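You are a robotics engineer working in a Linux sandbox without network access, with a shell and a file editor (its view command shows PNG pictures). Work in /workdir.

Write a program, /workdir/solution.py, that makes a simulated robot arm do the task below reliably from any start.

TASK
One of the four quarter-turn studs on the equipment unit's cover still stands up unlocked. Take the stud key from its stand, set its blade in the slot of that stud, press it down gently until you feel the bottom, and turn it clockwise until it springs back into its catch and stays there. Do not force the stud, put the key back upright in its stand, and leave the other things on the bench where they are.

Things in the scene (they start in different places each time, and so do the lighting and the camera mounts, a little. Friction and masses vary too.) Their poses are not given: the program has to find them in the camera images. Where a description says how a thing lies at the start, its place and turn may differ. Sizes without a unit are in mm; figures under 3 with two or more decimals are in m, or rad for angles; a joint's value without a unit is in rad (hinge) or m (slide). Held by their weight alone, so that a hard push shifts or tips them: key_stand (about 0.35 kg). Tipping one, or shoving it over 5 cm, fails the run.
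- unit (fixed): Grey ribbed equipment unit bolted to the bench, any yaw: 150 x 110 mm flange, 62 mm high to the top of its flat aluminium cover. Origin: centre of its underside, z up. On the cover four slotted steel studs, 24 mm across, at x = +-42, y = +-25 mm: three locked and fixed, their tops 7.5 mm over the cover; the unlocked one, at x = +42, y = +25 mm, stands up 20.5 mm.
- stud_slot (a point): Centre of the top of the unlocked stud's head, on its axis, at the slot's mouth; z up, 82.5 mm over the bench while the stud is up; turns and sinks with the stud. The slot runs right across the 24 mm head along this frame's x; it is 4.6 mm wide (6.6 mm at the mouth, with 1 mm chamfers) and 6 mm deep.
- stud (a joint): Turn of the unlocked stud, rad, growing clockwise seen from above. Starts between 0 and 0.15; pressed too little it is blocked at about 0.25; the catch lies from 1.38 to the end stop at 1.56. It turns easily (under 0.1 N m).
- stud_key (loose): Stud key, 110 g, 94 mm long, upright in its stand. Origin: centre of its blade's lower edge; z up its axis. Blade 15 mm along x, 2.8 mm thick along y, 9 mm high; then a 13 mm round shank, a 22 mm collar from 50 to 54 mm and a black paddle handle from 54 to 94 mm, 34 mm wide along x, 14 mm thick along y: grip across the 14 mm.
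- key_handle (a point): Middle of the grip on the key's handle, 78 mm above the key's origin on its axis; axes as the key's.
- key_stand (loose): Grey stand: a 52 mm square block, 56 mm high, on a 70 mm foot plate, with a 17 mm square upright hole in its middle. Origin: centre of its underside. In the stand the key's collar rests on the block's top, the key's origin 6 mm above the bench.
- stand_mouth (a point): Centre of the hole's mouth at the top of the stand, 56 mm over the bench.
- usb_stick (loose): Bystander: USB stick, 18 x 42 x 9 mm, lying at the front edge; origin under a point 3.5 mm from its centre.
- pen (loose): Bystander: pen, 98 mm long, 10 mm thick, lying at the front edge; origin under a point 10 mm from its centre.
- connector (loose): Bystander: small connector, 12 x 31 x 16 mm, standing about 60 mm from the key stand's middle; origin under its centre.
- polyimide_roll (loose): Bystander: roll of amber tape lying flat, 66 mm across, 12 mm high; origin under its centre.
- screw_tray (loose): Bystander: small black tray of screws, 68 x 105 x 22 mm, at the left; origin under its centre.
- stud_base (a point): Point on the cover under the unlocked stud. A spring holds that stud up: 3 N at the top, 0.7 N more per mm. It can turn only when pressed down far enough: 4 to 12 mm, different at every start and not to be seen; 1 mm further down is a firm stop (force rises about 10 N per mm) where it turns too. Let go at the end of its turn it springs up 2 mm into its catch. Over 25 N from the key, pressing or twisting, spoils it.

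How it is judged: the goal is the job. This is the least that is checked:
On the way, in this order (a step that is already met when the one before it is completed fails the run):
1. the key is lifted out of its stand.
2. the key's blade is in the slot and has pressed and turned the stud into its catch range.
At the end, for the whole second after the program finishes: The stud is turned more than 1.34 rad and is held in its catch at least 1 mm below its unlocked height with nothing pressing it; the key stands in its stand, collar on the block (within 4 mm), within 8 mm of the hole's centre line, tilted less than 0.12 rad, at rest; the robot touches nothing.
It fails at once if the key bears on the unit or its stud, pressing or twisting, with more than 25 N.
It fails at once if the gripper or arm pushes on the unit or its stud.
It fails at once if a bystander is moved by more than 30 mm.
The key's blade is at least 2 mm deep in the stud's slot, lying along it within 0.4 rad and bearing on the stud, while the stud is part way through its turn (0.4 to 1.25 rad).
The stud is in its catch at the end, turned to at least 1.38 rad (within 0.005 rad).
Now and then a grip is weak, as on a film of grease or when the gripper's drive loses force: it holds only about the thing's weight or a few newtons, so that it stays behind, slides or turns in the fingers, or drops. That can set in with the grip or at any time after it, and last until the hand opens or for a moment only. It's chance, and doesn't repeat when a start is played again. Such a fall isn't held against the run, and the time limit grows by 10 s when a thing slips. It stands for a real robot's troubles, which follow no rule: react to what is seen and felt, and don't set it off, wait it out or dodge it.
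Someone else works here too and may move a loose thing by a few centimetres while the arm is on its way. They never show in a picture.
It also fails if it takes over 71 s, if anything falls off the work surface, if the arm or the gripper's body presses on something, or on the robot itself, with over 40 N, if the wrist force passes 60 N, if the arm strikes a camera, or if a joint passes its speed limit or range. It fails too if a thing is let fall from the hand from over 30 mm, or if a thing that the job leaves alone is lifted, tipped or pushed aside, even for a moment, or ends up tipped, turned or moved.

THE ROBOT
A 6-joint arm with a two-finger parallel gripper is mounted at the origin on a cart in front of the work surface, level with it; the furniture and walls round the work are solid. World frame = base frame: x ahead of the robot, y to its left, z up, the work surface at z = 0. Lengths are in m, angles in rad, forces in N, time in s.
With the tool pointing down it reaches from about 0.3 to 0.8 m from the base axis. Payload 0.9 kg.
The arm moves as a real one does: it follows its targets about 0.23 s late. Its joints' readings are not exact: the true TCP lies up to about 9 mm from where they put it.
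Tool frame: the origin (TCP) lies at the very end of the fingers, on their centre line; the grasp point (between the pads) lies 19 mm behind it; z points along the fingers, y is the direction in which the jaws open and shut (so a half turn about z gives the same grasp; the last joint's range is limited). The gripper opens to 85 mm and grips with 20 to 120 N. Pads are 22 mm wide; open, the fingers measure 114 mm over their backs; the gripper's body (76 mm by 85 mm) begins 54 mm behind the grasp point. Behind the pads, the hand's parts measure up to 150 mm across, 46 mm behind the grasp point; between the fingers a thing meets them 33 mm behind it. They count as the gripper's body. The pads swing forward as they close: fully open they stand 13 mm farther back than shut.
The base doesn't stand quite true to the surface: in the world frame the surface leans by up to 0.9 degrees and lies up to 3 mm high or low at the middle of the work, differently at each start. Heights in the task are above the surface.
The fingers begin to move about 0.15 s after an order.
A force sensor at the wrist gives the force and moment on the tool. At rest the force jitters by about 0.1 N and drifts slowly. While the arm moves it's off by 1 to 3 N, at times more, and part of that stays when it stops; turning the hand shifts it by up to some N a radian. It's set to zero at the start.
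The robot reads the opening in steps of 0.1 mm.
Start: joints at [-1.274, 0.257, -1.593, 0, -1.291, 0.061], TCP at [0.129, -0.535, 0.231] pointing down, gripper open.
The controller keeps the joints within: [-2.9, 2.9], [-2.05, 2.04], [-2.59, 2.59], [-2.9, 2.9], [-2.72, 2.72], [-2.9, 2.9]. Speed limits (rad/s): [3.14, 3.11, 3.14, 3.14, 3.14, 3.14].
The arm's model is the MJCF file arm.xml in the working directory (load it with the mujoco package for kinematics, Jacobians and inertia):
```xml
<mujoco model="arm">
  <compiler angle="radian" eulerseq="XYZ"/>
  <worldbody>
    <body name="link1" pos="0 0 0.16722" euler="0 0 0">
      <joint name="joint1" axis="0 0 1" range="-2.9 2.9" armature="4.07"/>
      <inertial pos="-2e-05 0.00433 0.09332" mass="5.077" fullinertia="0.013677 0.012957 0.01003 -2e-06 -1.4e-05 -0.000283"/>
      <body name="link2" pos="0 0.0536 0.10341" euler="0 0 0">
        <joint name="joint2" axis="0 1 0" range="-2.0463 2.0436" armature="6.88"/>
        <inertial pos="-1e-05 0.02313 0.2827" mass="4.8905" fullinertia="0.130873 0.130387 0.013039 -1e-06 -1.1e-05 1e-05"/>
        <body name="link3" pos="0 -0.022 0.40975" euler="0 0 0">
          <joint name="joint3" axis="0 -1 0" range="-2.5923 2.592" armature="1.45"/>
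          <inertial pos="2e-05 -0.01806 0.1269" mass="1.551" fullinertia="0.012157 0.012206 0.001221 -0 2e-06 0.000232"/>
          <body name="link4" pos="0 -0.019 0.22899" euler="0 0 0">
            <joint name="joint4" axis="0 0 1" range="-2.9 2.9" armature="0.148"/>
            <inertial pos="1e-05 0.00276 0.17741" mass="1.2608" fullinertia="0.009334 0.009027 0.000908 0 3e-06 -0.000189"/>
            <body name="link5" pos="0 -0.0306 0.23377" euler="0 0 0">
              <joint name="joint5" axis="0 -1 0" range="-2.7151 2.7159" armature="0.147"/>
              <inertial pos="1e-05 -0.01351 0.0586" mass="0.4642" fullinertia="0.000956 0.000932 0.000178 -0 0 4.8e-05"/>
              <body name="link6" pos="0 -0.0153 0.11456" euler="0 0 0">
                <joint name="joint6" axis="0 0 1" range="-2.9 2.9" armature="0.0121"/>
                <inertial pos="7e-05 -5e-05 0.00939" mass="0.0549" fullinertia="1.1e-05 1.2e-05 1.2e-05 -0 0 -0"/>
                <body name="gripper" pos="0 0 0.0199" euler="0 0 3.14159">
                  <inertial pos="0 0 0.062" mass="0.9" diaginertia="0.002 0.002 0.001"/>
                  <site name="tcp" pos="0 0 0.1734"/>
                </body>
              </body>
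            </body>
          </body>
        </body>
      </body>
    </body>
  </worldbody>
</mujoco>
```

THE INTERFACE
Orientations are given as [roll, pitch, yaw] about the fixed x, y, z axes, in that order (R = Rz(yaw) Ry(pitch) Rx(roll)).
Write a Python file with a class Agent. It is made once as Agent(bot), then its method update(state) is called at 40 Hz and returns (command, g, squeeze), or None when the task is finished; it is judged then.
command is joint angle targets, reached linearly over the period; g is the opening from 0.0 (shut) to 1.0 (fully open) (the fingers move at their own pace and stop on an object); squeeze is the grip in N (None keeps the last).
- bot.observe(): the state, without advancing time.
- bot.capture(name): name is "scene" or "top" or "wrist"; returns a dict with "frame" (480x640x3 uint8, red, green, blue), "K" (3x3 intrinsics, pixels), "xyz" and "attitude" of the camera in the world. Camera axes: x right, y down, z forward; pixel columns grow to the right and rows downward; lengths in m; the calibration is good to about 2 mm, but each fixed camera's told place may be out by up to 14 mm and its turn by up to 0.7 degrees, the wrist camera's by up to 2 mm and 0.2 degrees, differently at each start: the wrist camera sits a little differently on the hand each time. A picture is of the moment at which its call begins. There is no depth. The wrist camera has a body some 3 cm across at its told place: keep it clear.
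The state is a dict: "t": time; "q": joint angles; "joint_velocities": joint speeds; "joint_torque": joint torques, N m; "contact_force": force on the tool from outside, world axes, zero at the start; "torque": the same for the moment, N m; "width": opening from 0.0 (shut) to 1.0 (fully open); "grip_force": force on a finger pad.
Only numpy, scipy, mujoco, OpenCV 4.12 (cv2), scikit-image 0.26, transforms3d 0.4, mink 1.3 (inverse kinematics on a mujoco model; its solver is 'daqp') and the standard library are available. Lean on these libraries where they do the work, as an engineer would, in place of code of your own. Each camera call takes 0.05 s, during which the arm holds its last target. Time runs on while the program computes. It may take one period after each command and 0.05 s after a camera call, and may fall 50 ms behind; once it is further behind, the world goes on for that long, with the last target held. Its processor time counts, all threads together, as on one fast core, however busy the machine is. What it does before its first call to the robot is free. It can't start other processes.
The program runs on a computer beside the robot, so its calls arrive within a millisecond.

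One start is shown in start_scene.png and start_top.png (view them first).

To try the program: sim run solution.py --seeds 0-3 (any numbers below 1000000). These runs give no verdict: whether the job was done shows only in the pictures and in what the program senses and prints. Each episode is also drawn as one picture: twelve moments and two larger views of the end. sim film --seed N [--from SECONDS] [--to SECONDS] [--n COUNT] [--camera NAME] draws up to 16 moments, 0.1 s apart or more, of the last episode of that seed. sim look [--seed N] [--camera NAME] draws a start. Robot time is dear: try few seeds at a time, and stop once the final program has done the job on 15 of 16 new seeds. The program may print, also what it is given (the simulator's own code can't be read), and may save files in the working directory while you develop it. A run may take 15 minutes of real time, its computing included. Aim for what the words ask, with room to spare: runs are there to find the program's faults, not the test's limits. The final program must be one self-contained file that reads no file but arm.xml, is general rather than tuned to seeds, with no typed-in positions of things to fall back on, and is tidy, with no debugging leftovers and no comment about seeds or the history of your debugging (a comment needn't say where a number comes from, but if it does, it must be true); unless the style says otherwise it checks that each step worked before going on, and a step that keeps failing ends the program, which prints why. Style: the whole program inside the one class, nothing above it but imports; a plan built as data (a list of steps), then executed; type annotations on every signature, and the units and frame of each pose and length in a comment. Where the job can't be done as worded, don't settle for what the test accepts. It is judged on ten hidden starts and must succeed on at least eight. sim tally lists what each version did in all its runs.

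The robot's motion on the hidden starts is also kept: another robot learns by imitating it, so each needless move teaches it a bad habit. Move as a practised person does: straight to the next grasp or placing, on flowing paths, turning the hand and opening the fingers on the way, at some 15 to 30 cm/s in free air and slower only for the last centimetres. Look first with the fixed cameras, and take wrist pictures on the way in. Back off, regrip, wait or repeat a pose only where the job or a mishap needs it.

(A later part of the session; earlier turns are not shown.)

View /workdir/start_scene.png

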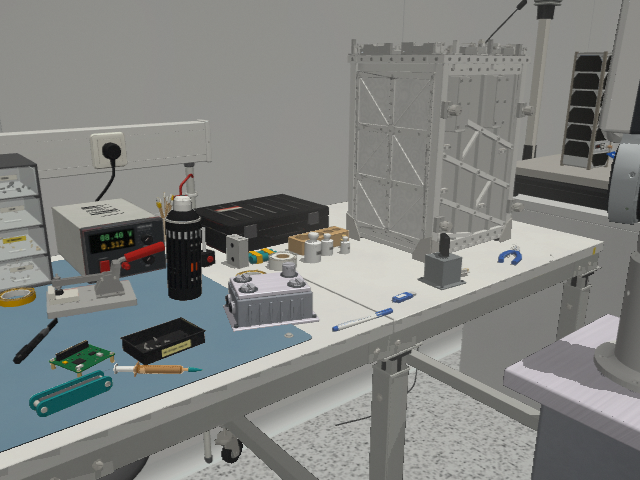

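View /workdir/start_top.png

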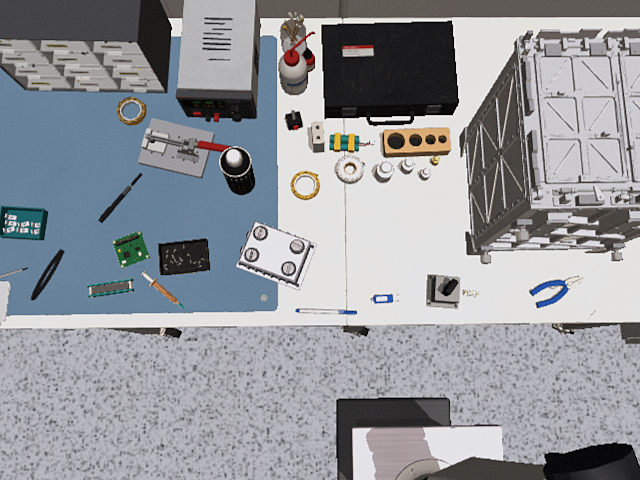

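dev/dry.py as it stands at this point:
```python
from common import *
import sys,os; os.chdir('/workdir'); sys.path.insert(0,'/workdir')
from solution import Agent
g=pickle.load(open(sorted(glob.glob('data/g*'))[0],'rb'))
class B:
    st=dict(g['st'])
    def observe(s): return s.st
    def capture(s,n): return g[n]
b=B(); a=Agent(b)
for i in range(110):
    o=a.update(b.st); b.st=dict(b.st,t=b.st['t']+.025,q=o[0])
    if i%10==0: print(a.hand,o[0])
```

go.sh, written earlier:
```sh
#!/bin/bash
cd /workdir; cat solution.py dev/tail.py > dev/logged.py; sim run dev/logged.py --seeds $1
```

```bash
cd /workdir; cp solution.py dev/v2_solution.py; cat > solution.py <<'E'
from collections import Counter
from collections.abc import Callable, Generator, Iterator, Sequence
from dataclasses import dataclass
from typing import Any

import cv2
import mink
import mujoco
import numpy as np
from scipy import fft
from scipy.spatial.transform import Rotation


class Agent:
    """Takes the stud key from its stand, locks the raised quarter-turn stud with it and puts it back.

    Units: m, rad, s, N, N m; px in pictures. A pose is [x, y, z, roll, pitch, yaw] in the world frame unless its
    comment names another frame. Frames:
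      hand   the TCP frame turned half a turn about x: z is up when the fingers point down, the jaws move along y
      tip    the frame that the arm steers: the hand frame when it is empty, else at the key's blade
      key    centre of the blade's lower edge, z up the key's axis, x along the blade
      stand  centre of the hole's mouth, z up
      unit   centre of the cover's top, z up, the raised stud at +x, +y
    Whatever takes time is a generator that yields once per control period.
    """

    # A convex piece of a model: its corners (m, the model's frame) and the contrast across its outline
    # (1: brighter outside, -1: darker outside, 0: either, None: the piece only hides what lies behind it).
    Part = tuple[np.ndarray, int | None]

    PERIOD = 0.025  # s between commands
    LEAD = 0.13  # s of the servo's lag that is cancelled by commanding ahead
    LAG = 0.10  # s by which the arm then still trails its reference
    STICTION = np.array([2.0, 3.4, 3.1, 0.0, 2.2, 0.0]) * 1e-3  # rad of servo error that starts each joint moving
    SWING_END = np.array([0.37, 0.0, 0.24, 0.0, 0.0, -0.2])  # hand pose: the swing in stays short of the bench's gear
    WORK_CENTRE = np.array([0.52, 0.15])  # m, world xy: middle of the searched part of the bench
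    WORK_REACH = (0.18, 0.35)  # m, world xy: its half sizes
    SQUEEZE = 80.0  # N
    JAW_SPAN = 0.085  # m between the open pads
    MOUTH_HEIGHT = 0.056  # m, the stand's mouth over the bench
    COVER_HEIGHT = 0.062  # m, the unit's cover over the bench
    STUD = np.array([0.042, 0.025, 0.0205])  # m, unit frame: mouth of the raised stud's slot
    START_ANGLE = 0.075  # rad, middle of the range in which the stud's turn starts
    SPRING_RATE = 700.0  # N/m of the stud's spring
    KEY_SUNK = 0.050  # m from the stand's mouth down to the blade of the stowed key
    KEY_GRIP = 0.058  # m, key frame z: where the fingertips go
    KEY_COLLAR = 0.054  # m, key frame z: the collar's top, which stops a key that slides up in the fingers
    TRIES = 4  # failures of one step that end the program

    class Mishap(Exception):
        """A step's check failed; the plan goes on from the step named `resume`."""

        def __init__(self, reason: str, resume: str) -> None:
            super().__init__(reason)
            self.resume = resume

    @dataclass
    class Step:
        """One entry of the plan."""

        name: str
        action: Callable[[], Iterator[None]]

    @dataclass
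    class Leg:
        """A straight move of the tip with smooth ramps. Legs add up, so that overlapping ones round a corner."""

        start: float  # s
        duration: float  # s that the move would take at its full speed
        ramp: float  # s of speeding up, and of slowing down
        shift: np.ndarray  # change of the tip's pose (m, rad, world)

    @dataclass
    class View:
        """A picture with its camera, placed in the world frame or in the hand frame."""

        grey: np.ndarray
        hidden: np.ndarray  # 1 at the pixels that must not be used
        K: np.ndarray  # px, intrinsics
        pos: np.ndarray  # m, the camera's place in the view's frame
        rot: np.ndarray  # the camera's axes in the view's frame

        def project(self, points: np.ndarray) -> np.ndarray:
            """Pixels at which points (m, the view's frame) are seen."""
            local = (points - self.pos) @ self.rot
            return local[:, :2] / local[:, 2:] * self.K[0, 0] + self.K[:2, 2]

    def __init__(self, bot: Any) -> None:
        self.bot = bot
        self.plan = [
            self.Step("survey", self._survey),
            self.Step("reach key", self._reach_key),
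            self.Step("grip key", self._grip_key),
            self.Step("lift key", self._lift_key),
            self.Step("seat blade", self._seat_blade),
            self.Step("press", self._press),
            self.Step("turn", self._turn),
            self.Step("let stud catch", self._let_catch),
            self.Step("carry back", self._carry_back),
            self.Step("stow key", self._stow_key),
            self.Step("withdraw", self._withdraw),
        ]
        self.step = self.plan[0]
        self.run = self._execute()

        model = mujoco.MjModel.from_xml_path("arm.xml")
        self.planned, self.measured = mink.Configuration(model), mink.Configuration(model)
        self.tcp_task = mink.FrameTask("tcp", "site", position_cost=1.0, orientation_cost=0.3)
        self.half_turn = self._frame([0, 0, 0, np.pi, 0, 0])  # between the TCP frame and the hand frame
        self._build_models()
        self._warm_up()

        # What is known of the scene. All of it is filled in from pictures and touch.
        self.stand, self.key, self.unit = np.zeros((3, 6))  # poses, world
        self.held = np.zeros(6)  # pose of the key, hand frame
        self.held_seen = np.zeros(6)  # the same pose as its handle alone shows it: slips are measured against this
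        self.camera_shift = np.zeros(3)  # m, hand frame: the wrist camera's true place less its told place
        self.stud_evidence = 0.0  # how strongly the pictures favour this stud over the opposite one
        self.slot_yaw = self.stow_yaw = 0.0  # rad, world: the key's yaw going into the slot, and into the stand
        self.touch = 0.0  # m, world z of the tip when the blade met the stud
        self.unloaded = 0.0  # N, world z: the force reading with the key hanging free
        self.holding = self.locked = self.unit_sighted = False
        self.snags = 0  # times that the key has caught on the stand's mouth

        self.opening = 1.0
        self.tool = np.zeros(6)  # pose of the tip, hand frame
        self.legs: list[Agent.Leg] = []
        self.ahead = 0.0  # s, extra lead of the command that is held during a camera call
        self.heading = np.zeros(6)  # -1 to 1: the way each joint is being pushed against its friction
        self.taken_up = np.zeros(6)  # the part of that push which the servo has taken over
        self.wrenches: list[np.ndarray] = []  # N, N m, world axes: all readings so far
        self._sense(bot.observe())
        self.planned.update(self.state["q"])
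        self.base = self.hand.copy()  # pose of the tip to which the legs are added
        self.hand_at_shot = self._frame(self.hand)  # the hand frame at the last wrist picture
        self.last_time, self.last_target = self.t, self.planned.q

    def update(self, state: dict[str, Any]) -> tuple[np.ndarray, float, float] | None:
        """Advances the plan by one period."""
        self._sense(state)
        self.ahead = 0.0
        try:
            next(self.run)
        except StopIteration:
            return None
        return self._command(self.bot.observe()["t"] + self.PERIOD + self.ahead), self.opening, self.SQUEEZE

    def _execute(self) -> Iterator[None]:
        """Runs the plan, watching the grip all along and taking it up again where a mishap says."""
        names = [step.name for step in self.plan]
        failures: Counter[str] = Counter()
        index = 0
        while index < len(self.plan):
            self.step = self.plan[index]
            try:
                for _ in self.step.action():
                    yield
                    if self.holding and self._gap() < 0.007:
                        self.holding = False
                        self._brake()
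                        raise self.Mishap("the key has left the fingers", "reach key")
                index += 1
            except self.Mishap as mishap:
                print(f"{self.t:.1f} s, {self.step.name}: {mishap}")
                failures[self.step.name] += 1
                if failures[self.step.name] == self.TRIES:
                    print(f"Giving up: the step '{self.step.name}' keeps failing.")
                    yield from self._until_left(0.0)
                    return
                index = names.index(mishap.resume)
        print("The stud is locked and the key is back in its stand.")

    # ------------------------------------------------------------------------------------------------- the steps

    def _survey(self) -> Iterator[None]:
        """Finds the key and the unit with the fixed cameras while the arm swings in."""
        top, scene, wrist = self._capture("top"), self._capture("scene"), self._capture("wrist")
        self._go(self.SWING_END, 0.28, 0.7)
        yield
        self._calibrate_wrist(wrist)
        if not (yield from self._spot_key(top)):
            raise self.Mishap("the key's stand is not seen", "survey")
        if not (yield from self._spot_unit(top, scene)):
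            raise self.Mishap("the unit is not seen", "survey")

    def _reach_key(self) -> Iterator[None]:
        """Brings the half-open hand down over the key, steering by two wrist pictures."""
        self.opening = 0.5
        self._retool(np.zeros(6))
        self._go(self._grasp_pose(0.11), 0.25, 0.7)
        yield from self._home_in(self._sight_key, self._grasp_pose, 0.11, 0.55, 1)
        self._go(self._grasp_pose(0.05), 0.12, 0.5)
        if not (yield from self._home_in(self._sight_key, self._grasp_pose, 0.05, 0.4, 4)):
            raise self.Mishap("the key is not seen in its stand", "reach key")

    def _grip_key(self) -> Iterator[None]:
        """Closes on the handle, and corrects the key's height by the close view of the stand."""
        self._go(self._grasp_pose(0.0), 0.1, 0.4)
        yield from self._until_left(0.17)
        view = yield from self._close_on_key()
        stand, quality = self._fit_stand(view, self.handle_room, self.stand)
        if quality > 0.45:
            lift = (stand[2] - self.stand[2]) / 2  # m, world z
            self.stand[2] += lift
            self.held[2] += lift
        self._retool(self.held)

    def _lift_key(self) -> Iterator[None]:
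        """Draws the key straight up, checking the grip while the stand could still take the key back."""
        self._go(self._at_height(self.stand[2] + 0.055), 0.16, 0.45)
        while self._tip()[2] < self.stand[2] - self.KEY_SUNK + 0.010 and not self._grip_weak():
            yield
        if self._grip_weak() or self._sight_held((yield from self._glance())) > 0.003:
            self._brake()
            self._retool(self.held)
            raise self.Mishap("the grip is weak", "stow key")

    def _seat_blade(self) -> Iterator[None]:
        """Carries the key to the stud and lowers the blade until it meets the floor of the slot."""
        # Of the two ways round, this one leaves the last joint room for the turn.
        bearing = np.arctan2(self.unit[1], self.unit[0])  # rad, world
        self.slot_yaw = self._wrap(self.unit[5] - self.START_ANGLE, bearing - 1.0, np.pi)
        self._retool(self._on_axis())
        self._go(self._slot_pose(0.035), 0.22, 0.55)
        yield from self._home_in(self._sight_stud, self._slot_pose, 0.035, 0.65, 1)
        self._go(self._slot_pose(0.014), 0.07, 0.4)
        self._go(self._slot_pose(0.004), 0.025, 0.3)
        if not (yield from self._home_in(self._sight_stud, self._slot_pose, 0.004, 0.4, 4)):
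            raise self.Mishap("the stud is not seen", "seat blade")
        if abs(self.held[0]) > 0.0045 or abs(self.held[4]) > 0.08 or self._slack() > 0.018:
            self._go(self._slot_pose(0.03), 0.12, 0.4)
            raise self.Mishap("the key has shifted too far in the fingers", "carry back")
        mouth = self._slot_pose(0.0)[2]  # m, world z
        self._go(self._slot_pose(-0.011 - self._slack()), 0.013, 0.3)
        while self._tip()[2] > mouth + 0.004:
            yield
        self.unloaded = self._wrench(8)[2]
        while self._push() < 2.0 and self._left() > 0:
            yield
        self.touch = self._tip()[2]
        if self._push() < 2.0 or self.touch > mouth - 0.0025:
            self._halt(self.LAG)
            self._go(self._slot_pose(0.03), 0.08, 0.3)
            raise self.Mishap("the blade missed the slot", "seat blade")

    def _press(self) -> Iterator[None]:
        """Presses the stud down until the force climbs faster than its spring explains."""
        self._halt(0.0)
        # The arm gives outward under load, so the path leans a little towards the base.
        inward = -self.unit[:2] / np.linalg.norm(self.unit[:2])
        self._go(self._goal() + (0.016 + self._slack()) * np.r_[0.05 * inward, -1, 0, 0, 0], 0.006, 0.02)
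        surplus = []  # N beyond what the spring has gained since the touch
        while self._left() > 0:
            depth, push = self.touch - self._tip()[2], self._push()  # m, N
            surplus.append(push - self.SPRING_RATE * depth)
            if push > 16 or (push > 7.5 and len(surplus) > 12 and surplus[-1] - np.median(surplus[-24:-4]) > 2.0):
                self._halt(self.LAG + 0.05)
                if depth > 0.003:
                    return
                break
            yield
        self._go(self._slot_pose(0.03), 0.08, 0.3)
        raise self.Mishap("the stud did not sink to a stop", "seat blade")

    def _turn(self) -> Iterator[None]:
        """Turns clockwise, slowly where the stud could be blocked and near its end stop.

        The blade has about 0.12 rad of play in the slot, so the key goes that much farther than the stud.
        """
        zero = self.slot_yaw + self.START_ANGLE  # rad, world: the slot's yaw at no turn
        for angle, spin in ((0.40, 0.5), (1.48, 1.1), (1.63, 0.25)):  # rad, rad/s
            if zero - angle < self._goal()[5]:
                self._go(np.r_[self._goal()[:5], zero - angle], 0.1, 0.25, spin)
        lowest, easing = self._tip()[2], True  # m, world z
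        while self._left() > -self.LAG:
            # The shoulder alone eases the stud just off its firm stop, which leaves only the spring's load on it.
            lowest = min(lowest, self._tip()[2])
            easing = easing and self._tip()[2] < lowest + 0.0002 and self.heading[1] > -1.8
            if easing:
                self.heading[1] -= 0.4 if self.heading[1] > 0 else 0.04
            # The moment reading drifts as the hand turns, so only a quick rise counts.
            rise = self._wrench(2)[5] - np.median([wrench[5] for wrench in self.wrenches[-12:-3]])  # N m
            near_end = zero - self._tip()[5] > 1.52
            if rise > (0.03 if near_end else 0.08):
                self._halt(self.LAG + 0.06)
                if near_end:
                    return
                yield from self._wait(0.2)
                raise self.Mishap("the stud resists turning", "press")
            yield

    def _let_catch(self) -> Iterator[None]:
        """Lifts off. A caught stud follows the blade for 3 mm; a free one would follow it for 5 mm or more."""
        bottom = self._tip()[2]  # m, world z
        self._go(self._goal() + [0, 0, 0.016, 0, 0, 0.06], 0.014, 0.15)
        slip = self._sight_held((yield from self._glance()))
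        while self._tip()[2] < bottom + 0.0047 and self._left() > 0:
            yield
        residue = self._wrench(2)[2]  # N, world z
        self._retool(self._on_axis())
        if slip > 0.0025 or self._grip_weak():
            yield from self._regrip_in_slot()
        self._halt(0.0)
        mouth = self._slot_pose(0.0)[2]  # m, world z
        self._go(self._at_height(mouth + 0.035), 0.12, 0.35)
        while self._tip()[2] < mouth:
            yield
        self.locked = residue - self._wrench(5)[2] < 2.0
        if not self.locked:
            raise self.Mishap("the stud came up again", "seat blade")

    def _regrip_in_slot(self) -> Iterator[None]:
        """Takes a fresh grip while the key stands on the stud, caged by the barely opened fingers."""
        print(f"{self.t:.1f} s, {self.step.name}: the grip is weak, so the key is gripped anew")
        self._halt(self.LAG + 0.05)
        self.holding, self.opening = False, 0.27
        self.key = np.r_[self._goal()[:2], self._tip()[2] - 0.001, 0, 0, self._goal()[5]]
        yield from self._wait(0.2)
        self._retool(np.zeros(6))
        self._go(self._grasp_pose(0.0), 0.05, 0.2)
        yield from self._until_left(0.1)
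        yield from self._close_on_key()
        self._retool(self._on_axis())

    def _carry_back(self) -> Iterator[None]:
        """Carries the key to the stand and starts it into the hole, the blade along a diagonal for more room."""
        self._retool(self.held)
        # The lower bound on the yaw keeps the wrist camera from jutting out to the right.
        self.stow_yaw = self._wrap(self.stand[5] + np.pi / 4, max(self._goal()[5] - np.pi / 4, -0.7), np.pi / 2)
        self._go(self._mouth_pose(0.055), 0.22, 0.45)
        yield from self._home_in(self._sight_stand, self._mouth_pose, 0.055, 0.6, 1)
        self._go(self._mouth_pose(0.012), 0.1, 0.4)
        if not (yield from self._home_in(self._sight_stand, self._mouth_pose, 0.012, 0.35, 4)):
            raise self.Mishap("the stand is not seen", "carry back")
        self._go(self._mouth_pose(-0.013), 0.035, 0.3)
        while self._tip()[2] > self.stand[2] + 0.006:
            yield

    def _stow_key(self) -> Iterator[None]:
        """Lowers the key until its collar is felt to land, and lets go."""
        seat = self.stand[2] - self.KEY_SUNK  # m, world z of the stowed key's blade
        self.unloaded = np.median([wrench[2] for wrench in self.wrenches[-60:]])
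        if self._goal()[2] > seat + 0.008:
            self._go(self._at_height(seat + 0.005), 0.07, 0.3)
        self._go(self._at_height(seat - 0.005 - self._slack()), 0.011, 0.3)
        while self._left() > 0 and (self._push() < 5 or self._reference(self.t + self.PERIOD)[2] > self._tip()[2]):
            yield
        self._halt(self.LAG)
        if self._tip()[2] > seat + 0.025:
            self.snags += 1
            self._go(self._at_height(self.stand[2] + 0.03), 0.1, 0.3)
            raise self.Mishap("the key caught on the stand's mouth", "carry back")
        self.holding, self.opening = False, 0.4
        self.key = np.r_[self._goal()[:2], seat, 0, 0, self._goal()[5]]
        yield from self._wait(0.2)
        self._retool(np.zeros(6))
        if not self.locked:
            raise self.Mishap("the stud is not locked yet, so the key is gripped anew", "grip key")

    def _withdraw(self) -> Iterator[None]:
        """Lifts the hand clear and checks that the key stands in its stand."""
        self._go(self._grasp_pose(0.07), 0.15, 0.4)
        yield from self._until_left(0.15)
        if not (yield from self._sight_key()):
            raise self.Mishap("the key is not seen in its stand", "withdraw")

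    def _home_in(self, sight: Callable[[], Generator[None, None, bool]], target: Callable[[float], np.ndarray],
                 height: float, early: float, looks: int) -> Generator[None, None, bool]:
        """Looks `early` s before the path ends and bends the path to end `height` m over the target as now seen.

        Looks again, up to `looks` times, until the target is seen and needs only a small correction.
        """
        for _ in range(looks):
            yield from self._until_left(early)
            early = 0.1
            if (yield from sight()):
                shift = target(height) - self._goal()
                self._steer(shift)
                if np.linalg.norm(shift[:2]) < 0.004 and abs(shift[5]) < 0.1:
                    return True
        return False

    def _close_on_key(self) -> Generator[None, None, View]:
        """Shuts the fingers, measures how the key lies in them and returns the picture that shows it."""
        self.opening = 0.0
        deadline = self.t + 0.9
        while self._left() > -0.05 or (self.t < deadline and (self._gap() > 0.0145 or self.state["grip_force"] < 1)):
            yield
        view = yield from self._glance()
        if not 0.011 < self._gap() < 0.017:
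            raise self.Mishap("the fingers did not close on the handle", "reach key")
        expected = self._pose(self.hand_at_shot.inverse() @ self._frame(self.key)) * [1, 0, 1, 0, 0, 0]  # hand frame
        seen, _ = self._fit(self._hand_view(view), self.handle, expected, [0.002, 0.0005, 0.001, 0, 0.01, 0])
        # The pads centre the key between them, so a sideways offset is the camera's error.
        self.camera_shift[1] -= seen[1]
        self.held = np.r_[seen[0], 0, expected[2], 0, seen[4], 0]
        self.held_seen = self._fit_held(self._hand_view(view), seen)[0] * [1, 0, 1, 1, 1, 1]
        self.holding = True
        return view

    # --------------------------------------------------------------------------------------------------- targets

    def _grasp_pose(self, height: float) -> np.ndarray:
        """Pose of the hand `height` m above its grip on the standing key."""
        return np.r_[self.key[:2], self.key[2] + self.KEY_GRIP + height, 0, 0, self.key[5]]

    def _slot_pose(self, height: float) -> np.ndarray:
        """Pose of the tip `height` m above the slot's mouth."""
        return np.r_[self._place(self.unit, self.STUD) + [0, 0, height], 0, 0, self.slot_yaw]

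    def _mouth_pose(self, height: float) -> np.ndarray:
        """Pose of the tip `height` m above the stand's mouth; after snags, a little off along the blade."""
        off = (0.0, 0.0, 0.0025, -0.0025)[self.snags % 4]  # m, key frame x
        along = np.array([np.cos(self.stow_yaw), np.sin(self.stow_yaw)])
        return np.r_[self.stand[:2] + off * along, self.stand[2] + height, 0, 0, self.stow_yaw]

    def _at_height(self, z: float) -> np.ndarray:
        """Pose of the tip straight above or below the path's end, at `z` (m, world)."""
        return np.r_[self._goal()[:2], z, self._goal()[3:]]

    def _on_axis(self) -> np.ndarray:
        """Pose (hand frame) at the blade's level on the hand's axis, about which the stud is turned."""
        return self.held * [0, 0, 1, 0, 0, 0]

    def _slack(self) -> float:
        """How far (m) the key could slide up in the fingers."""
        return max(-self.held[2] - self.KEY_COLLAR, 0.0)

    # ---------------------------------------------------------------------------------------------------- motion

    def _command(self, t: float) -> np.ndarray:
        """Joint targets (rad) that put the tip on its reference for time `t`, allowing for lag and friction."""
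        self.tcp_task.set_target(self._frame(self._reference(t)) @ self._frame(self.tool).inverse() @ self.half_turn)
        before = self.planned.q
        for _ in range(3):
            self.planned.integrate_inplace(mink.solve_ik(self.planned, [self.tcp_task], 1.0, "daqp", 1e-8), 1.0)
        moved, elapsed = self.planned.q - before, max(t - self.last_time, self.PERIOD)
        # A joint that turns back gets a push over its friction. The push fades as the servo takes it over,
        # which the servo does only at low speed and load.
        self.heading += np.clip((np.sign(moved) - self.heading) * (1 - np.exp(-np.abs(moved) / 2e-4)), -0.6, 0.6)
        target = self.planned.q + self.STICTION * (self.heading - self.taken_up)
        if np.abs(moved).max() < 0.3 * elapsed and self._wrench(2)[2] < 4:
            self.taken_up += (self.heading - self.taken_up) * (1 - np.exp(-elapsed / 0.16))
        rate = (target - self.last_target) / elapsed
        self.last_time, self.last_target = t, target
        return target + self.LEAD * rate

    def _reference(self, t: float) -> np.ndarray:
        """Pose of the tip that is wanted at time `t`."""
        pose = self.base.copy()
        for leg in self.legs:
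            phases = (t - leg.start - np.array([0, leg.duration])) / leg.ramp
            ramps = np.clip(phases, 0, 1)
            gained, lost = ramps**3 - ramps**4 / 2 + np.maximum(phases - 1, 0)
            pose += leg.shift * (gained - lost) * leg.ramp / leg.duration
        return pose

    def _goal(self) -> np.ndarray:
        """Pose of the tip at the path's end."""
        return self.base + sum(leg.shift for leg in self.legs)

    def _left(self) -> float:
        """Seconds until the path ends; negative once it has."""
        return max((leg.start + leg.duration + leg.ramp for leg in self.legs), default=0.0) - self.t

    def _go(self, goal: np.ndarray, speed: float, ramp: float, spin: float = 1.5) -> None:
        """Extends the path to the tip pose `goal` at `speed` m/s and `spin` rad/s, blending in over `ramp` s."""
        shift = goal - self._goal()
        duration = max(np.linalg.norm(shift[:3]) / speed, np.abs(shift[3:]).max() / spin, 0.05)
        start = max([self.t] + [leg.start + leg.duration + (leg.ramp - ramp) / 2 for leg in self.legs])
        self.legs.append(self.Leg(start, duration, ramp, shift))

    def _steer(self, shift: np.ndarray) -> None:
        """Moves the path's end by `shift` (m, rad, world), starting now."""
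        duration = max(np.linalg.norm(shift[:3]) / 0.1, np.abs(shift[3:]).max() / 1.2, self._left() - 0.45, 0.02)
        self.legs.append(self.Leg(self.t, duration, 0.25, shift))

    def _halt(self, rewind: float) -> None:
        """Ends a slow path at once, where the reference was `rewind` s ago."""
        self.base, self.legs = self._reference(self.t - rewind), []

    def _brake(self) -> None:
        """Ends a fast path by slowing down from now on."""
        self.legs = [leg for leg in self.legs if leg.start < self.t]
        for leg in self.legs:
            kept = min(1.0, (self.t - leg.start) / leg.duration)
            leg.duration, leg.shift = leg.duration * kept, leg.shift * kept

    def _retool(self, tool: np.ndarray) -> None:
        """Puts the tip at the pose `tool` (hand frame) without moving the hand."""
        now = self._reference(self.t)
        self.base += self._pose(self._frame(now) @ self._frame(self.tool).inverse() @ self._frame(tool), now[5]) - now
        self.tool = tool.copy()

    def _until_left(self, seconds: float) -> Iterator[None]:
        """Follows the path until `seconds` before its end."""
        while self._left() > seconds:
            yield

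    def _wait(self, seconds: float) -> Iterator[None]:
        """Lets `seconds` pass."""
        end = self.t + seconds
        while self.t < end:
            yield

    # ----------------------------------------------------------------------------------------------------- touch

    def _sense(self, state: dict[str, Any]) -> None:
        """Takes in a state of the robot."""
        self.state, self.t = state, state["t"]
        self.measured.update(state["q"])
        tcp = self.measured.get_transform_frame_to_world("tcp", "site")
        self.hand = self._pose(tcp @ self.half_turn, state["q"][0] - state["q"][5])  # pose, world
        self.wrenches.append(np.r_[state["contact_force"], state["torque"]])

    def _tip(self) -> np.ndarray:
        """Pose of the tip by the joints' readings."""
        return self._pose(self._frame(self.hand) @ self._frame(self.tool), self.hand[5])

    def _wrench(self, samples: int) -> np.ndarray:
        """Mean of the last readings of force (N) and moment (N m), world axes."""
        return np.mean(self.wrenches[-samples:], axis=0)

    def _push(self) -> float:
        """Force (N) with which the key presses down."""
        return self._wrench(2)[2] - self.unloaded

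    def _gap(self) -> float:
        """Distance (m) between the pads."""
        return self.state["width"] * self.JAW_SPAN

    def _grip_weak(self) -> bool:
        """Whether the pads press with much less than was ordered."""
        return self.state["grip_force"] < self.SQUEEZE / 2

    # ----------------------------------------------------------------------------------------------------- sight

    def _capture(self, name: str) -> View:
        """Takes a picture (world frame). The lower rows of a wrist picture show the hand and are not used."""
        shot = self.bot.capture(name)
        grey = cv2.GaussianBlur(cv2.cvtColor(shot["frame"], cv2.COLOR_RGB2GRAY).astype(np.float32), (0, 0), 0.7)
        hidden = np.ones(grey.shape, np.uint8)
        hidden[3:-3, 3:-3] = 0
        pos = np.array(shot["xyz"], float)
        if name == "wrist":
            hidden[282:] = 1
            self.hand_at_shot = self._frame(self.hand)
            pos += self.hand_at_shot.rotation().apply(self.camera_shift)
        self.t = self.bot.observe()["t"]
        rot = Rotation.from_euler("xyz", shot["attitude"]).as_matrix()
        return self.View(grey, hidden, np.array(shot["K"], float), pos, rot)

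    def _glance(self) -> Generator[None, None, View]:
        """Takes a wrist picture on the move, first sending a command that bridges the camera call."""
        self.ahead = self.PERIOD
        yield
        return self._capture("wrist")

    def _hand_view(self, view: View) -> View:
        """The last wrist picture in the hand frame, with the held handle's edge by the left finger uncovered."""
        to_hand = self.hand_at_shot.inverse()
        hidden = view.hidden.copy()
        hidden[282:300, 200:268] = 0
        return self.View(view.grey, hidden, view.K, to_hand.apply(view.pos), to_hand.rotation().as_matrix() @ view.rot)

    def _calibrate_wrist(self, view: View) -> None:
        """Finds the wrist camera's true place on the hand from the outlines of the open pads."""
        view = self._hand_view(view)
        view.hidden[:] = 1
        view.hidden[270:340, 20:440] = view.hidden[340:368, 110:390] = view.hidden[368:400, 110:300] = 0
        pads, quality = self._fit(view, self.pads, np.zeros(6), [0.0015, 0.0015, 0.0015, 0, 0, 0], (8, 5, 3, 2))
        if quality > 0.5:
            self.camera_shift -= pads[:3]

    def _spot_key(self, top: View) -> Generator[None, None, bool]:
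        """Finds the stand that has a key's handle on it in the top picture."""
        centre, yaws = np.r_[self.WORK_CENTRE, self.MOUTH_HEIGHT], np.arange(0, np.pi / 2, 0.16)
        best = 0.0
        for guess in (yield from self._search(top, self.stand_plates, centre, self.WORK_REACH, yaws, 4)):
            yield
            spread = [0.003, 0.003, 0, 0, 0, 0.1]
            stand, quality = self._fit(top, self.handle_room + self.stand_parts, guess, spread, (2, 2))
            key, key_quality = self._fit_stowed_key(top, stand, (2, 2))
            if quality + key_quality > best:
                best, self.stand, self.key = quality + key_quality, stand, key
        self.key[5] = self._wrap(self.key[5], -1.0, np.pi)
        return best > 0.9

    def _spot_unit(self, top: View, scene: View) -> Generator[None, None, bool]:
        """Finds the unit by its four washers in the top picture; the scene picture shows which stud stands up."""
        centre, yaws = np.r_[self.WORK_CENTRE, self.COVER_HEIGHT], np.arange(0, np.pi, 0.1)
        guess, = yield from self._search(top, self.washers, centre, self.WORK_REACH, yaws, 1)
        yield
        self.unit, quality = self._fit(top, self.washers + self.cover, guess, [0.003, 0.003, 0, 0, 0, 0.1], (2, 2))
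        # The two cameras disagree by centimetres, so the model is first slid across the scene picture.
        dx, dy = (cv2.Sobel(np.log(scene.grey + 20), -1, *axis) for axis in ((1, 0), (0, 1)))
        steepness = cv2.magnitude(dx, dy) + 0.4
        slides = np.mgrid[-26:27, -26:27].reshape(2, -1).T  # px
        fits = []
        for pose in (self.unit, self._opposite(self.unit)):
            yield
            marks = self._outline(scene, self.unit_parts, pose)
            pixels = scene.project(marks[:, :3]).round().astype(int) + slides[:, None]
            u, v = np.clip(pixels, 0, [639, 479]).transpose(2, 0, 1)
            across = (dx[v, u] * marks[:, 3] + dy[v, u] * marks[:, 4]) / steepness[v, u]
            slide = slides[np.where(marks[:, 5] == 0, np.abs(across), across * marks[:, 5]).mean(1).argmax()]
            distance = (pose[:3] - scene.pos) @ scene.rot[:, 2]  # m along the camera's axis
            guess = pose + np.r_[scene.rot[:, :2] @ slide * distance / scene.K[0, 0], 0, 0, 0]
            fits.append(self._fit(scene, self.unit_parts, guess, [0.003, 0.003, 0.003, 0.01, 0.01, 0.03], (2, 2)))
        seen = self._best(fits)[0]
        self._weigh_studs(scene, seen if np.cos(seen[5] - self.unit[5]) > 0 else self._opposite(seen))
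        return quality > 0.45

    def _weigh_studs(self, view: View, unit: np.ndarray) -> None:
        """Adds a picture's evidence on which stud stands up, the unit being seen in it at the pose `unit`.

        The unit's pose is turned by half a turn if the evidence so far favours the opposite stud.
        """
        for sign, pose in ((1, unit), (-1, self._opposite(unit))):
            raised, locked = (self._support(view, parts, pose, 2) for parts in (self.raised_stud, self.locked_stud))
            self.stud_evidence += sign * (raised - locked)
        if self.stud_evidence < 0:
            self.unit, self.stud_evidence = self._opposite(self.unit), -self.stud_evidence

    def _sight_key(self) -> Generator[None, None, bool]:
        """Measures the stand and the key in it with the wrist camera; False if they are not seen."""
        view = yield from self._glance()
        stand, quality = yield from self._find_stand(view, self.handle_room)
        key, key_quality = self._fit_stowed_key(view, stand, (7, 5, 3, 2))
        if min(quality, key_quality) < 0.35:
            return False
        key[5] = self._wrap(key[5], np.clip(self.key[5] - np.pi / 2, -1.6, -0.6), np.pi)
        self.stand, self.key = stand, key
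        return True

    def _sight_stand(self) -> Generator[None, None, bool]:
        """Measures the held key and the empty stand with the wrist camera; False if the stand is not seen."""
        view = yield from self._glance()
        self._sight_held(view)
        self._retool(self.held)
        stand, quality = yield from self._find_stand(view, self.hole)
        if quality < 0.35:
            return False
        self.stand = stand
        self.stow_yaw = self._wrap(stand[5] + np.pi / 4, self.stow_yaw - np.pi / 4, np.pi / 2)
        return True

    def _sight_stud(self) -> Generator[None, None, bool]:
        """Measures the held key and the unit with the wrist camera; False if the unit is not seen."""
        view = yield from self._glance()
        self._sight_held(view)
        self._retool(self._on_axis())
        spread = [0.005, 0.005, 0.004, 0.008, 0.008, 0.05]
        fits = [self._fit(view, self.unit_parts, self._level(self.unit), spread)]
        if not self.unit_sighted or fits[0][1] < 0.45:
            yaws = self.unit[5] + np.array([-0.05, 0, 0.05])
            for guess in (yield from self._search(view, self.washers, self.unit[:3], (0.035, 0.035), yaws, 2)):
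                yield
                fits.append(self._fit(view, self.unit_parts, guess, spread))
        unit, quality = self._best(fits)
        if quality < 0.33:
            return False
        self.unit, self.unit_sighted = unit, True
        self._weigh_studs(view, unit)
        self.slot_yaw = self._wrap(self.unit[5] - self.START_ANGLE, self.slot_yaw - np.pi / 2, np.pi)
        return True

    def _sight_held(self, view: View) -> float:
        """Follows the key in the fingers by its handle, and masks it in `view`. Returns how far (m) it slipped."""
        local = self._hand_view(view)
        seen, quality = self._fit_held(local, self.held_seen)
        if quality < 0.6:
            # Hand frame: the key slid along its axis and swung about the middle of the pads, 19 mm above the TCP.
            guesses = [np.array([-length * np.sin(tilt), 0, 0.019 - length * np.cos(tilt), 0, tilt, 0])
                       for length in np.arange(0.072, 0.105, 0.008) for tilt in np.arange(-0.6, 0.61, 0.12)]
            guess = guesses[np.argmax([self._support(local, self.handle, guess, 6) for guess in guesses])]
            other, other_quality = self._fit_held(local, guess)
            if other_quality > quality + 0.1:
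                seen, quality = other, other_quality
        slip = float(np.linalg.norm((seen - self.held_seen)[:3]))
        if quality > 0.5 and slip > 0.0015:
            self.held, self.held_seen = self.held + seen - self.held_seen, seen
        else:
            slip = 0.0
        for corners in self.key_solids:
            self._mask(view.hidden, cv2.convexHull(local.project(self._place(self.held, corners)).astype(np.int32)), 7)
        return slip

    def _find_stand(self, view: View, top: list[Part]) -> Generator[None, None, tuple[np.ndarray, float]]:
        """Pose and fit quality of the stand with `top` on it, searched for if it is not where it was."""
        fits = [self._fit_stand(view, top, self.stand)]
        if fits[0][1] < 0.58:
            yaws = np.arange(0, np.pi / 2, 0.13)
            for guess in (yield from self._search(view, self.stand_plates, self.stand[:3], (0.08, 0.08), yaws, 2)):
                yield
                fits.append(self._fit_stand(view, top, guess))
        return self._best(fits)

    def _fit_stand(self, view: View, top: list[Part], guess: np.ndarray) -> tuple[np.ndarray, float]:
        """Pose and fit quality of the stand with `top` on it, near the pose `guess`."""
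        return self._fit(view, top + self.stand_parts, self._level(guess), [0.005, 0.005, 0.003, 0.01, 0.01, 0.1])

    def _fit_stowed_key(self, view: View, stand: np.ndarray, reaches: Sequence[int]) -> tuple[np.ndarray, float]:
        """Pose and fit quality of a key at any yaw in the stand at the pose `stand`; `reaches` as for `_fit`."""
        guesses = [np.r_[stand[:2], stand[2] - self.KEY_SUNK, 0, 0, yaw] for yaw in np.arange(0, np.pi, 0.2)]
        ranking = np.argsort([self._support(view, self.handle, guess, reaches[0]) for guess in guesses])
        spread = [0.002, 0.002, 0, 0, 0, 0.2]
        return self._best([self._fit(view, self.handle, guesses[i], spread, reaches) for i in ranking[-2:]])

    def _fit_held(self, view: View, guess: np.ndarray) -> tuple[np.ndarray, float]:
        """Pose (hand frame, as are `view` and `guess`) and fit quality of a key that can slip between the pads."""
        return self._fit(view, self.handle, guess, [0.005, 0, 0.008, 0, 0.08, 0], (6, 4, 3, 2, 2))

    # ---------------------------------------------------------------------------------------------------- models

    def _build_models(self) -> None:
        """Describes the things as lists of parts, the upper ones first (m, each thing's own frame)."""
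        block_top, foot = (self._prism(0.052, 0.052, [0]), 0), (self._prism(0.070, 0.070, [-0.052]), 1)
        self.stand_parts = [block_top, (self._prism(0.052, 0.052, [-0.052, 0]), 0), foot]
        self.stand_plates = [block_top, foot]
        self.hole = [(self._prism(0.017, 0.017, [0]), 1)]
        self.handle_room = [(self._cylinder(0.036, [0, 0.046]), None)]

        arc = np.linspace(0, np.pi / 2, 4)
        paddle = np.vstack([
            self._prism(0.0342 - 2 * inset, 0.014 - 2 * inset, [0.054 + rise, 0.094 - 2 * rise], 0.0032 - inset)
            for inset, rise in 0.0019 * (1 - np.c_[np.sin(arc), np.cos(arc)])])
        self.handle = [(paddle, 1)]
        self.key_solids = [paddle, self._cylinder(0.022, [0.050, 0.054]), self._cylinder(0.013, [0.009, 0.050]),
                           self._prism(0.015, 0.0028, [0, 0.009])]

        seats = [self.STUD * [x, y, 0] for x in (1, -1) for y in (1, -1)]
        heads = [(self._cylinder(0.024, [0.0075]) + seat, -1) for seat in seats]
        self.raised_stud = [(self._cylinder(0.024, heights) + seats[0], 0) for heights in ([0.0205], [0.0015, 0.0205])]
        self.locked_stud = heads[:1]
        self.washers = [(self._cylinder(0.0325, [0.001]) + seat, 1) for seat in seats]
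        self.cover = [(self._prism(0.122, 0.088, [0]), 0)]
        self.unit_parts = self.raised_stud + heads[1:] + self.washers + self.cover

        pad = self._prism(0.0216, 0.037, [0.0425, 0.044], 0.0048)[:, [0, 2, 1]] + [0, 0, 0.033]  # hand frame, open
        self.pads = [(pad * [1, side, 1], 1) for side in (1, -1)]

    @staticmethod
    def _prism(length: float, width: float, heights: Sequence[float], radius: float = 0.0) -> np.ndarray:
        """Corners of a rectangle about the z axis, rounded by `radius`, at each of `heights` (all m)."""
        angles = (np.arange(24) + 0.5) * np.pi / 12
        rays = np.c_[np.cos(angles), np.sin(angles)]
        rim = np.sign(rays) * (np.array([length, width]) / 2 - radius) + radius * rays / np.cos(np.pi / 48)
        return np.array([(x, y, z) for x, y in np.unique(rim, axis=0) for z in heights])

    def _cylinder(self, diameter: float, heights: Sequence[float]) -> np.ndarray:
        """Corners of a circle about the z axis at each of `heights` (all m)."""
        return self._prism(diameter, diameter, heights, diameter / 2)

    def _warm_up(self) -> None:
        """Runs the image code once on a blank picture, so that its start-up cost is paid before the clock runs."""
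        cv2.setNumThreads(1)
        grey = cv2.GaussianBlur(cv2.cvtColor(np.zeros((480, 640, 3), np.float32), cv2.COLOR_RGB2GRAY), (0, 0), 0.7)
        intrinsics = np.array([[600.0, 0, 320], [0, 600, 240], [0, 0, 1]])
        down = Rotation.from_euler("x", np.pi).as_matrix()
        blank = self.View(grey, np.zeros(grey.shape, np.uint8), intrinsics, np.r_[self.WORK_CENTRE, 1.4], down)
        self.stud_evidence = 0.0
        for _ in self._spot_unit(blank, blank):
            pass

    # ---------------------------------------------------------------------------------------------- edge matching

    @staticmethod
    def _border(flat: np.ndarray, solid: np.ndarray, spacing: float) -> tuple[np.ndarray, np.ndarray, np.ndarray]:
        """Samples the convex outline of the 2D points `flat` every `spacing` (both in px, or both in m).

        Returns the samples as points of `solid` (the same corners in 3D), their outward normals, and the outline.
        """
        hull = cv2.convexHull(flat.astype(np.float32), returnPoints=False)[:, 0]
        following = np.roll(hull, -1)
        sides = flat[following] - flat[hull]
        lengths = np.linalg.norm(sides, axis=1) + 1e-12
        ends = np.cumsum(lengths)
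        along = np.arange(spacing / 2, min(ends[-1], 2000 * spacing), spacing)
        side = np.searchsorted(ends, along)
        share = ((ends[side] - along) / lengths[side])[:, None]
        points = solid[hull[side]] * share + solid[following[side]] * (1 - share)
        return points, sides[side, ::-1] * [1, -1] / lengths[side, None], flat[hull]

    @staticmethod
    def _mask(hidden: np.ndarray, outline: np.ndarray, rim: int) -> None:
        """Hides a convex outline (px), drawn with a line `rim` px thick."""
        cv2.fillConvexPoly(hidden, outline, 1)
        cv2.polylines(hidden, [outline], True, 1, rim)

    def _outline(self, view: View, parts: list[Part], pose: np.ndarray) -> np.ndarray:
        """Marks along the visible edges of a model at `pose` (the view's frame).

        Each row is a point (m, the view's frame), the edge's outward normal in the picture, and its contrast.
        """
        hidden, marks = view.hidden.copy(), []
        for corners, contrast in parts:
            solid = self._place(pose, corners)
            points, normals, outline = self._border(view.project(solid), solid, 2.5)
            if contrast is not None:
                u, v = np.clip(view.project(points).round(), 0, [639, 479]).astype(int).T
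                marks.append(np.c_[points, normals, np.full(len(points), contrast)][hidden[v, u] == 0])
            self._mask(hidden, outline.round().astype(np.int32), 3)
        return np.vstack(marks)

    @staticmethod
    def _edges(view: View, marks: np.ndarray, reach: int) -> tuple[np.ndarray, np.ndarray]:
        """Offset (px, along the normal) and strength (0 to 1) of the likeliest edge within `reach` px of each mark."""
        steps = np.arange(-reach - 1, reach + 1.1, 0.5)
        grid = (view.project(marks[:, :3])[:, None] + steps[:, None] * marks[:, None, 3:5]).astype(np.float32)
        profile = cv2.remap(view.grey, grid[..., 0], grid[..., 1], cv2.INTER_LINEAR, borderMode=cv2.BORDER_REPLICATE)
        slope = (profile[:, 2:] - profile[:, :-2]) / (profile.mean(1, keepdims=True) + 20)
        slope = np.where(marks[:, 5:] == 0, np.abs(slope), slope * marks[:, 5:])
        before, at, after = slope[:, :-2], slope[:, 1:-1], slope[:, 2:]
        offset = steps[2:-2] + 0.25 * (after - before) / np.maximum(2 * at - before - after, 1e-6)
        strength = np.where((at >= before) & (at > after) & (at > 0.02), at / (np.abs(at) + 0.05), 0)
        best = np.arange(len(marks)), (strength * np.exp(-(steps[2:-2] / reach) ** 2)).argmax(1)
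        return np.where(strength[best] > 0, offset[best], 0), strength[best]

    def _support(self, view: View, parts: list[Part], pose: np.ndarray, reach: int) -> float:
        """How well (0 to 1) the edges within `reach` px bear out a model at `pose` (the view's frame)."""
        marks = self._outline(view, parts, pose)
        if len(marks) < 8:
            return 0.0
        offset, strength = self._edges(view, marks, reach)
        return float(np.mean(strength * np.exp(-(2 * offset / reach) ** 2)))

    def _fit(self, view: View, parts: list[Part], guess: np.ndarray, spread: Sequence[float],
             reaches: Sequence[int] = (6, 4, 3, 2)) -> tuple[np.ndarray, float]:
        """Pulls a model from the pose `guess` (the view's frame) onto the picture's edges.

        `spread` (m, rad) is how unsure each part of the guess is, and `reaches` how far (px) each round looks for
        edges. Returns the pose and the fit's quality (0 to 1).
        """
        pose, total = guess.copy(), np.zeros(6)
        for reach in reaches:
            marks = self._outline(view, parts, pose)
            if len(marks) < 12:
                return pose, 0.0
            offset, strength = self._edges(view, marks, reach)
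            local, normals = (marks[:, :3] - view.pos) @ view.rot, marks[:, 3:5]
            pull = np.c_[normals, -(normals * local[:, :2]).sum(1) / local[:, 2]] * view.K[0, 0] / local[:, 2:]
            pull = pull @ view.rot.T  # px along the normal for each m that the mark moves
            axes = Rotation.from_euler("z", pose[5]).as_matrix()
            jacobian = np.c_[pull, np.cross(marks[:, :3] - pose[:3], pull) @ axes] * spread
            step = np.zeros(6)
            for scale in np.array([1, 0.5, 0.25, 0.25]) * reach:
                weighted = jacobian.T * strength / (1 + ((offset - jacobian @ step) / scale) ** 2) ** 2
                step = np.linalg.solve(weighted @ jacobian + np.eye(6), weighted @ offset - total)
            total += step
            pose = guess + total * spread
        return pose, float(np.mean(strength * np.exp(-(offset - jacobian @ step) ** 2)))

    def _search(self, view: View, plates: list[Part], centre: np.ndarray, reach: Sequence[float], yaws: np.ndarray,
                count: int) -> Generator[None, None, list[np.ndarray]]:
        """The `count` likeliest poses of a model of level plates within `reach` (m, xy) of `centre` (m, world).

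        The picture is flattened onto each plate's level, and its edge directions, as complex numbers, are
        correlated with the plates' outlines at each of `yaws`. Squaring them makes the contrast's sign not matter.
        """
        cell = 0.0025  # m
        margin = int(max(np.linalg.norm(corners[:, :2], axis=1).max() for corners, _ in plates) / cell) + 2
        w, h = (fft.next_fast_len(2 * int(half / cell + margin), True) for half in reach)
        origin = centre[:2] - np.array([w, h]) / 2 * cell  # m, world xy of the first cell
        layers = []
        for z, contrast in {(corners[0, 2], contrast) for corners, contrast in plates}:
            plane = np.c_[[cell / 2, 0, 0], [0, cell / 2, 0], np.r_[origin, centre[2] + z] - view.pos]
            flat, hidden = (cv2.warpPerspective(image, view.K @ view.rot.T @ plane, (2 * w, 2 * h),
                                                flags=cv2.INTER_LINEAR | cv2.WARP_INVERSE_MAP,
                                                borderMode=cv2.BORDER_REPLICATE) for image in (view.grey, view.hidden))
            flat = np.log(cv2.pyrDown(flat) + 20)
            field = cv2.Sobel(flat, -1, 1, 0) + 1j * cv2.Sobel(flat, -1, 0, 1)
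            field *= (1 - hidden[::2, ::2]) / (np.abs(field) + 0.3)
            power = 1 if contrast else 2
            borders = [self._border(corners[:, :2], corners, cell) for corners, _ in plates if corners[0, 2] == z]
            spots, normals = (np.vstack([border[i][:, :2] for border in borders]) @ [1, 1j] for i in (0, 1))
            layers.append((fft.fft2(field**power / (np.abs(field) + 1e-6) ** (power - 1)), spots / cell, normals, power))
        best_yaw = np.zeros((h - 2 * margin, w - 2 * margin))
        best = np.full_like(best_yaw, -np.inf)
        for number, yaw in enumerate(yaws):
            if number % (300_000 // (w * h)) == 0:
                yield
            turn, spectrum = np.exp(1j * yaw), 0
            for field, spots, normals, power in layers:
                kernel, cells = np.zeros((h, w), np.complex64), np.round(-spots * turn)
                kernel[cells.imag.astype(int), cells.real.astype(int)] = (normals * turn).conj() ** power
                spectrum = spectrum + fft.fft2(kernel) * field
            score = fft.ifft2(spectrum).real[margin:-margin, margin:-margin]
            best_yaw[score > best] = yaw
            np.maximum(best, score, out=best)
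        poses = []
        for _ in range(count):
            i, j = cv2.minMaxLoc(best)[3]
            poses.append(np.r_[origin + (np.array([i, j]) + margin) * cell, centre[2], 0, 0, best_yaw[j, i]])
            cv2.circle(best, (i, j), 4, -1e9, cv2.FILLED)
        return poses

    @staticmethod
    def _best(fits: list[tuple[np.ndarray, float]]) -> tuple[np.ndarray, float]:
        """The fit of the highest quality."""
        return fits[np.argmax([quality for _, quality in fits])]

    # -------------------------------------------------------------------------------------------------- geometry

    @staticmethod
    def _frame(pose: Sequence[float]) -> mink.SE3:
        """The transform of a pose (m, rad, any frame)."""
        return mink.SE3.from_rotation_and_translation(mink.SO3.from_rpy_radians(*pose[3:]), np.array(pose[:3], float))

    def _pose(self, frame: mink.SE3, near: float = 0.0) -> np.ndarray:
        """The pose (m, rad) of a transform, its yaw within half a turn of `near`."""
        angles = frame.rotation().as_rpy_radians()
        return np.r_[frame.translation(), angles.roll, angles.pitch, self._wrap(angles.yaw, near - np.pi, 2 * np.pi)]

    def _place(self, pose: np.ndarray, points: np.ndarray) -> np.ndarray:
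        """Points (m) of a thing's own frame, in the frame in which the thing's `pose` is given."""
        return points @ mink.SO3.from_rpy_radians(*pose[3:]).as_matrix().T + pose[:3]

    @staticmethod
    def _level(pose: np.ndarray) -> np.ndarray:
        """The pose without its roll and pitch."""
        return pose * [1, 1, 1, 0, 0, 1]

    @staticmethod
    def _opposite(pose: np.ndarray) -> np.ndarray:
        """The pose turned by half a turn about its own z axis."""
        return pose * [1, 1, 1, -1, -1, 1] + [0, 0, 0, 0, 0, np.pi]

    @staticmethod
    def _wrap(angle: float, lowest: float, period: float) -> float:
        """The angle (rad) brought into the `period` that starts at `lowest`."""
        return lowest + (angle - lowest) % period
E
cat > dev/tail.py <<'E'


import pickle as _pk, time as _tm, hashlib as _hl
np.set_printoptions(precision=1, suppress=True, linewidth=200)
_Base = Agent
class _Bot:
    def __init__(s, bot): s.b = bot; s.shots = []; s.a = None
    def observe(s): return s.b.observe()
    def capture(s, n):
        st = s.b.observe(); c = s.b.capture(n); a = s.a
        s.shots.append(dict(c, name=n, st=st, step=a.step.name, vars={k: np.copy(getattr(a, k)) for k in ('stand', 'key', 'unit', 'held', 'held_seen', 'camera_shift', 'hand')}))
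        return c
class Agent(_Base):
    def __init__(s, bot):
        b = _Bot(bot); b.a = s; s._log = []; s._q = []; s._n = []; super().__init__(b); s._q = []
    def _best(s, fits):
        r = _Base._best(fits); s._q.append('%.2f' % r[1]); return r
    def _sight_held(s, v):
        r = super()._sight_held(v)
        if r: print('  %.1f slip' % s.t, s.held[[0, 2, 4]] * 1e3)
        return r
    def _steer(s, d):
        s._n.append('%.1f' % (np.linalg.norm(d[:2]) * 1e3)); super()._steer(d)
    def _press(s):
        s._n.append('| touch %.1f' % ((s.touch - s._slot_pose(0)[2]) * 1e3)); yield from super()._press()
        s._n.append('depth %.1f F %.1f' % ((s.touch - s._tip()[2]) * 1e3, s._push()))
    def _turn(s):
        z = s._tip()[2]; yield from super()._turn()
        s._n.append('angle %.2f dz %.2f F %.1f |' % (s.slot_yaw + .075 - s._tip()[5], (s._tip()[2] - z) * 1e3, s._wrench(8)[2] - s.unloaded))
    def _withdraw(s):
        s._n.append('| seat %.1f' % ((s.hand[2] + s.held[2] - s.stand[2]) * 1e3)); yield from super()._withdraw()
        s._n.append('stand %s key off %s ev %.2f' % (s.stand[:2] * 1e3, (s.key - s.stand)[:2] * 1e3, s.stud_evidence))
    def update(s, st):
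        c0 = _tm.process_time()
        try: out = super().update(st)
        except Exception:
            import traceback; traceback.print_exc(); out = None
        s._log.append(dict(st, step=s.step.name, ref=s._reference(st['t']), tip=s._tip(), cpu=_tm.process_time() - c0, cmd=None if out is None else np.copy(out[0]), g=s.opening, hd=s.heading.copy()))
        if out is None or s.t > 85:
            w = [(l['t'], l['grip_force']) for l in s._log if l['g'] == 0 and l['width'] < .175 and l['grip_force'] < 60]
            if len(w) > 3: print('WEAK %.2f..%.2f n=%d f=%.1f' % (w[1][0], w[-1][0], len(w), np.median([x[1] for x in w])))
            print(*s._n); 
            tag = _hl.md5(np.round(s.bot.shots[0]['xyz'], 5).tobytes()).hexdigest()[:4] + '_%d' % (_tm.time() % 1e5)
            _pk.dump((s._log, s.bot.shots), open(f'/workdir/data/r{tag}.pkl', 'wb')); print('LOG', tag, 'q', *s._q); return None
        return out
E
cd dev; python dry.py | tail -3; awk 'length>120{print FILENAME": "FNR}' ../solution.py; cd ..; dev/go.sh 11-16 | grep -v drawn
```

```text
[ 0.3352 -0.0797  0.238   0.0001 -0.0004 -0.3704] [-0.117  -0.256  -2.0892  0.     -1.3036  0.2399]
[ 0.363  -0.0163  0.2374 -0.      0.0002 -0.2471] [ 0.0626 -0.1968 -2.0482  0.     -1.2903  0.301 ]
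[ 0.3914  0.0382  0.2199 -0.0001  0.0001 -0.2006] [ 0.1931 -0.1013 -2.0096 -0.     -1.2335  0.3935]
../solution.py: 877
seed 11: ran (21.1 s)
  peaks (forces smoothed over 0.04 s; joint_speed as a share of its limit): {'wrist_N': 12.07, 'joint_speed': 0.4}
  printed:
    The stud is locked and the key is back in its stand.
    20.9 1.2 20.8 1.2 | touch -5.6 depth 11.2 F 13.0 angle 1.63 dz 0.27 F 10.5 | 3.0 2.1 | seat -49.2 stand [525.  -18.7] key off [-0.   0.2] ev 1.33
    LOG 176b_20230 q 0.81 0.32 0.27 0.26 0.50 0.44 0.66 0.69 0.81 0.44 0.55 0.70 0.65 0.67 0.68
seed 12: ran (20.67 s, 0.07 s of it while the program computed)
  peaks (forces smoothed over 0.04 s; joint_speed as a share of its limit): {'wrist_N': 11.45, 'joint_speed': 0.33}
  printed:
    The stud is locked and the key is back in its stand.
    7.5 0.2 3.6 1.0 | touch -6.9 depth 7.5 F 10.3 angle 1.63 dz 0.39 F 8.0 | 1.1 0.9 | seat -50.1 stand [518.2  -8.9] key off [0.3 0. ] ev 1.24
    LOG 5d39_20226 q 0.78 0.32 0.50 0.40 0.58 0.47 0.79 0.73 0.83 0.56 0.56 0.71 0.73 0.72 0.81
seed 13: ran (20.57 s)
  peaks (forces smoothed over 0.04 s; joint_speed as a share of its limit): {'wrist_N': 11.74, 'joint_speed': 0.44}
  printed:
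    The stud is locked and the key is back in its stand.
    10.2 0.1 12.3 0.7 | touch -6.7 depth 9.4 F 11.7 angle 1.63 dz 0.27 F 9.3 | 0.8 0.8 | seat -50.0 stand [593.   74.4] key off [ 0.4 -0.5] ev 1.09
    LOG dc9c_20229 q 0.76 0.20 0.18 0.37 0.57 0.61 0.70 0.64 0.71 0.49 0.51 0.65 0.61 0.62 0.75
seed 14: ran (19.1 s, 0.12 s of it while the program computed)
  peaks (forces smoothed over 0.04 s; joint_speed as a share of its limit): {'wrist_N': 9.83, 'joint_speed': 0.59}
  printed:
    The stud is locked and the key is back in its stand.
    11.1 0.4 12.3 2.3 | touch -6.2 depth 5.3 F 9.0 angle 1.63 dz 0.30 F 6.6 | 0.4 1.3 | seat -49.8 stand [576.3  67.3] key off [0.  0.2] ev 0.80
    LOG e6ed_20223 q 0.76 0.28 0.22 0.55 0.52 0.65 0.64 0.51 0.67 0.47 0.54 0.55 0.61 0.60 0.71
seed 15: ran (19.77 s)
  peaks (forces smoothed over 0.04 s; joint_speed as a share of its limit): {'wrist_N': 16.48, 'joint_speed': 0.33}
  printed:
    The stud is locked and the key is back in its stand.
    4.4 3.5 1.3 1.3 | touch -7.2 depth 6.7 F 9.6 angle 1.63 dz 0.39 F 7.4 | 0.9 0.7 | seat -50.0 stand [427.6  61.9] key off [ 0.1 -0.6] ev 0.88
    LOG 8290_20262 q 0.75 0.33 0.25 0.35 0.62 0.50 0.42 0.67 0.65 0.37 0.53 0.45 0.66 0.69 0.74
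seed 16: ran (19.77 s)
  peaks (forces smoothed over 0.04 s; joint_speed as a share of its limit): {'wrist_N': 8.7, 'joint_speed': 0.41}
  printed:
    The stud is locked and the key is back in its stand.
    18.8 0.4 17.9 0.6 | touch -6.6 depth 6.2 F 9.1 angle 1.63 dz 0.26 F 6.8 | 0.8 1.4 | seat -49.8 stand [570.   27.8] key off [0.1 0. ] ev 1.05
    LOG 3a01_20259 q 0.78 0.24 0.37 0.32 0.59 0.74 0.76 0.71 0.71 0.54 0.54 0.64 0.64 0.67 0.55
6 run
```

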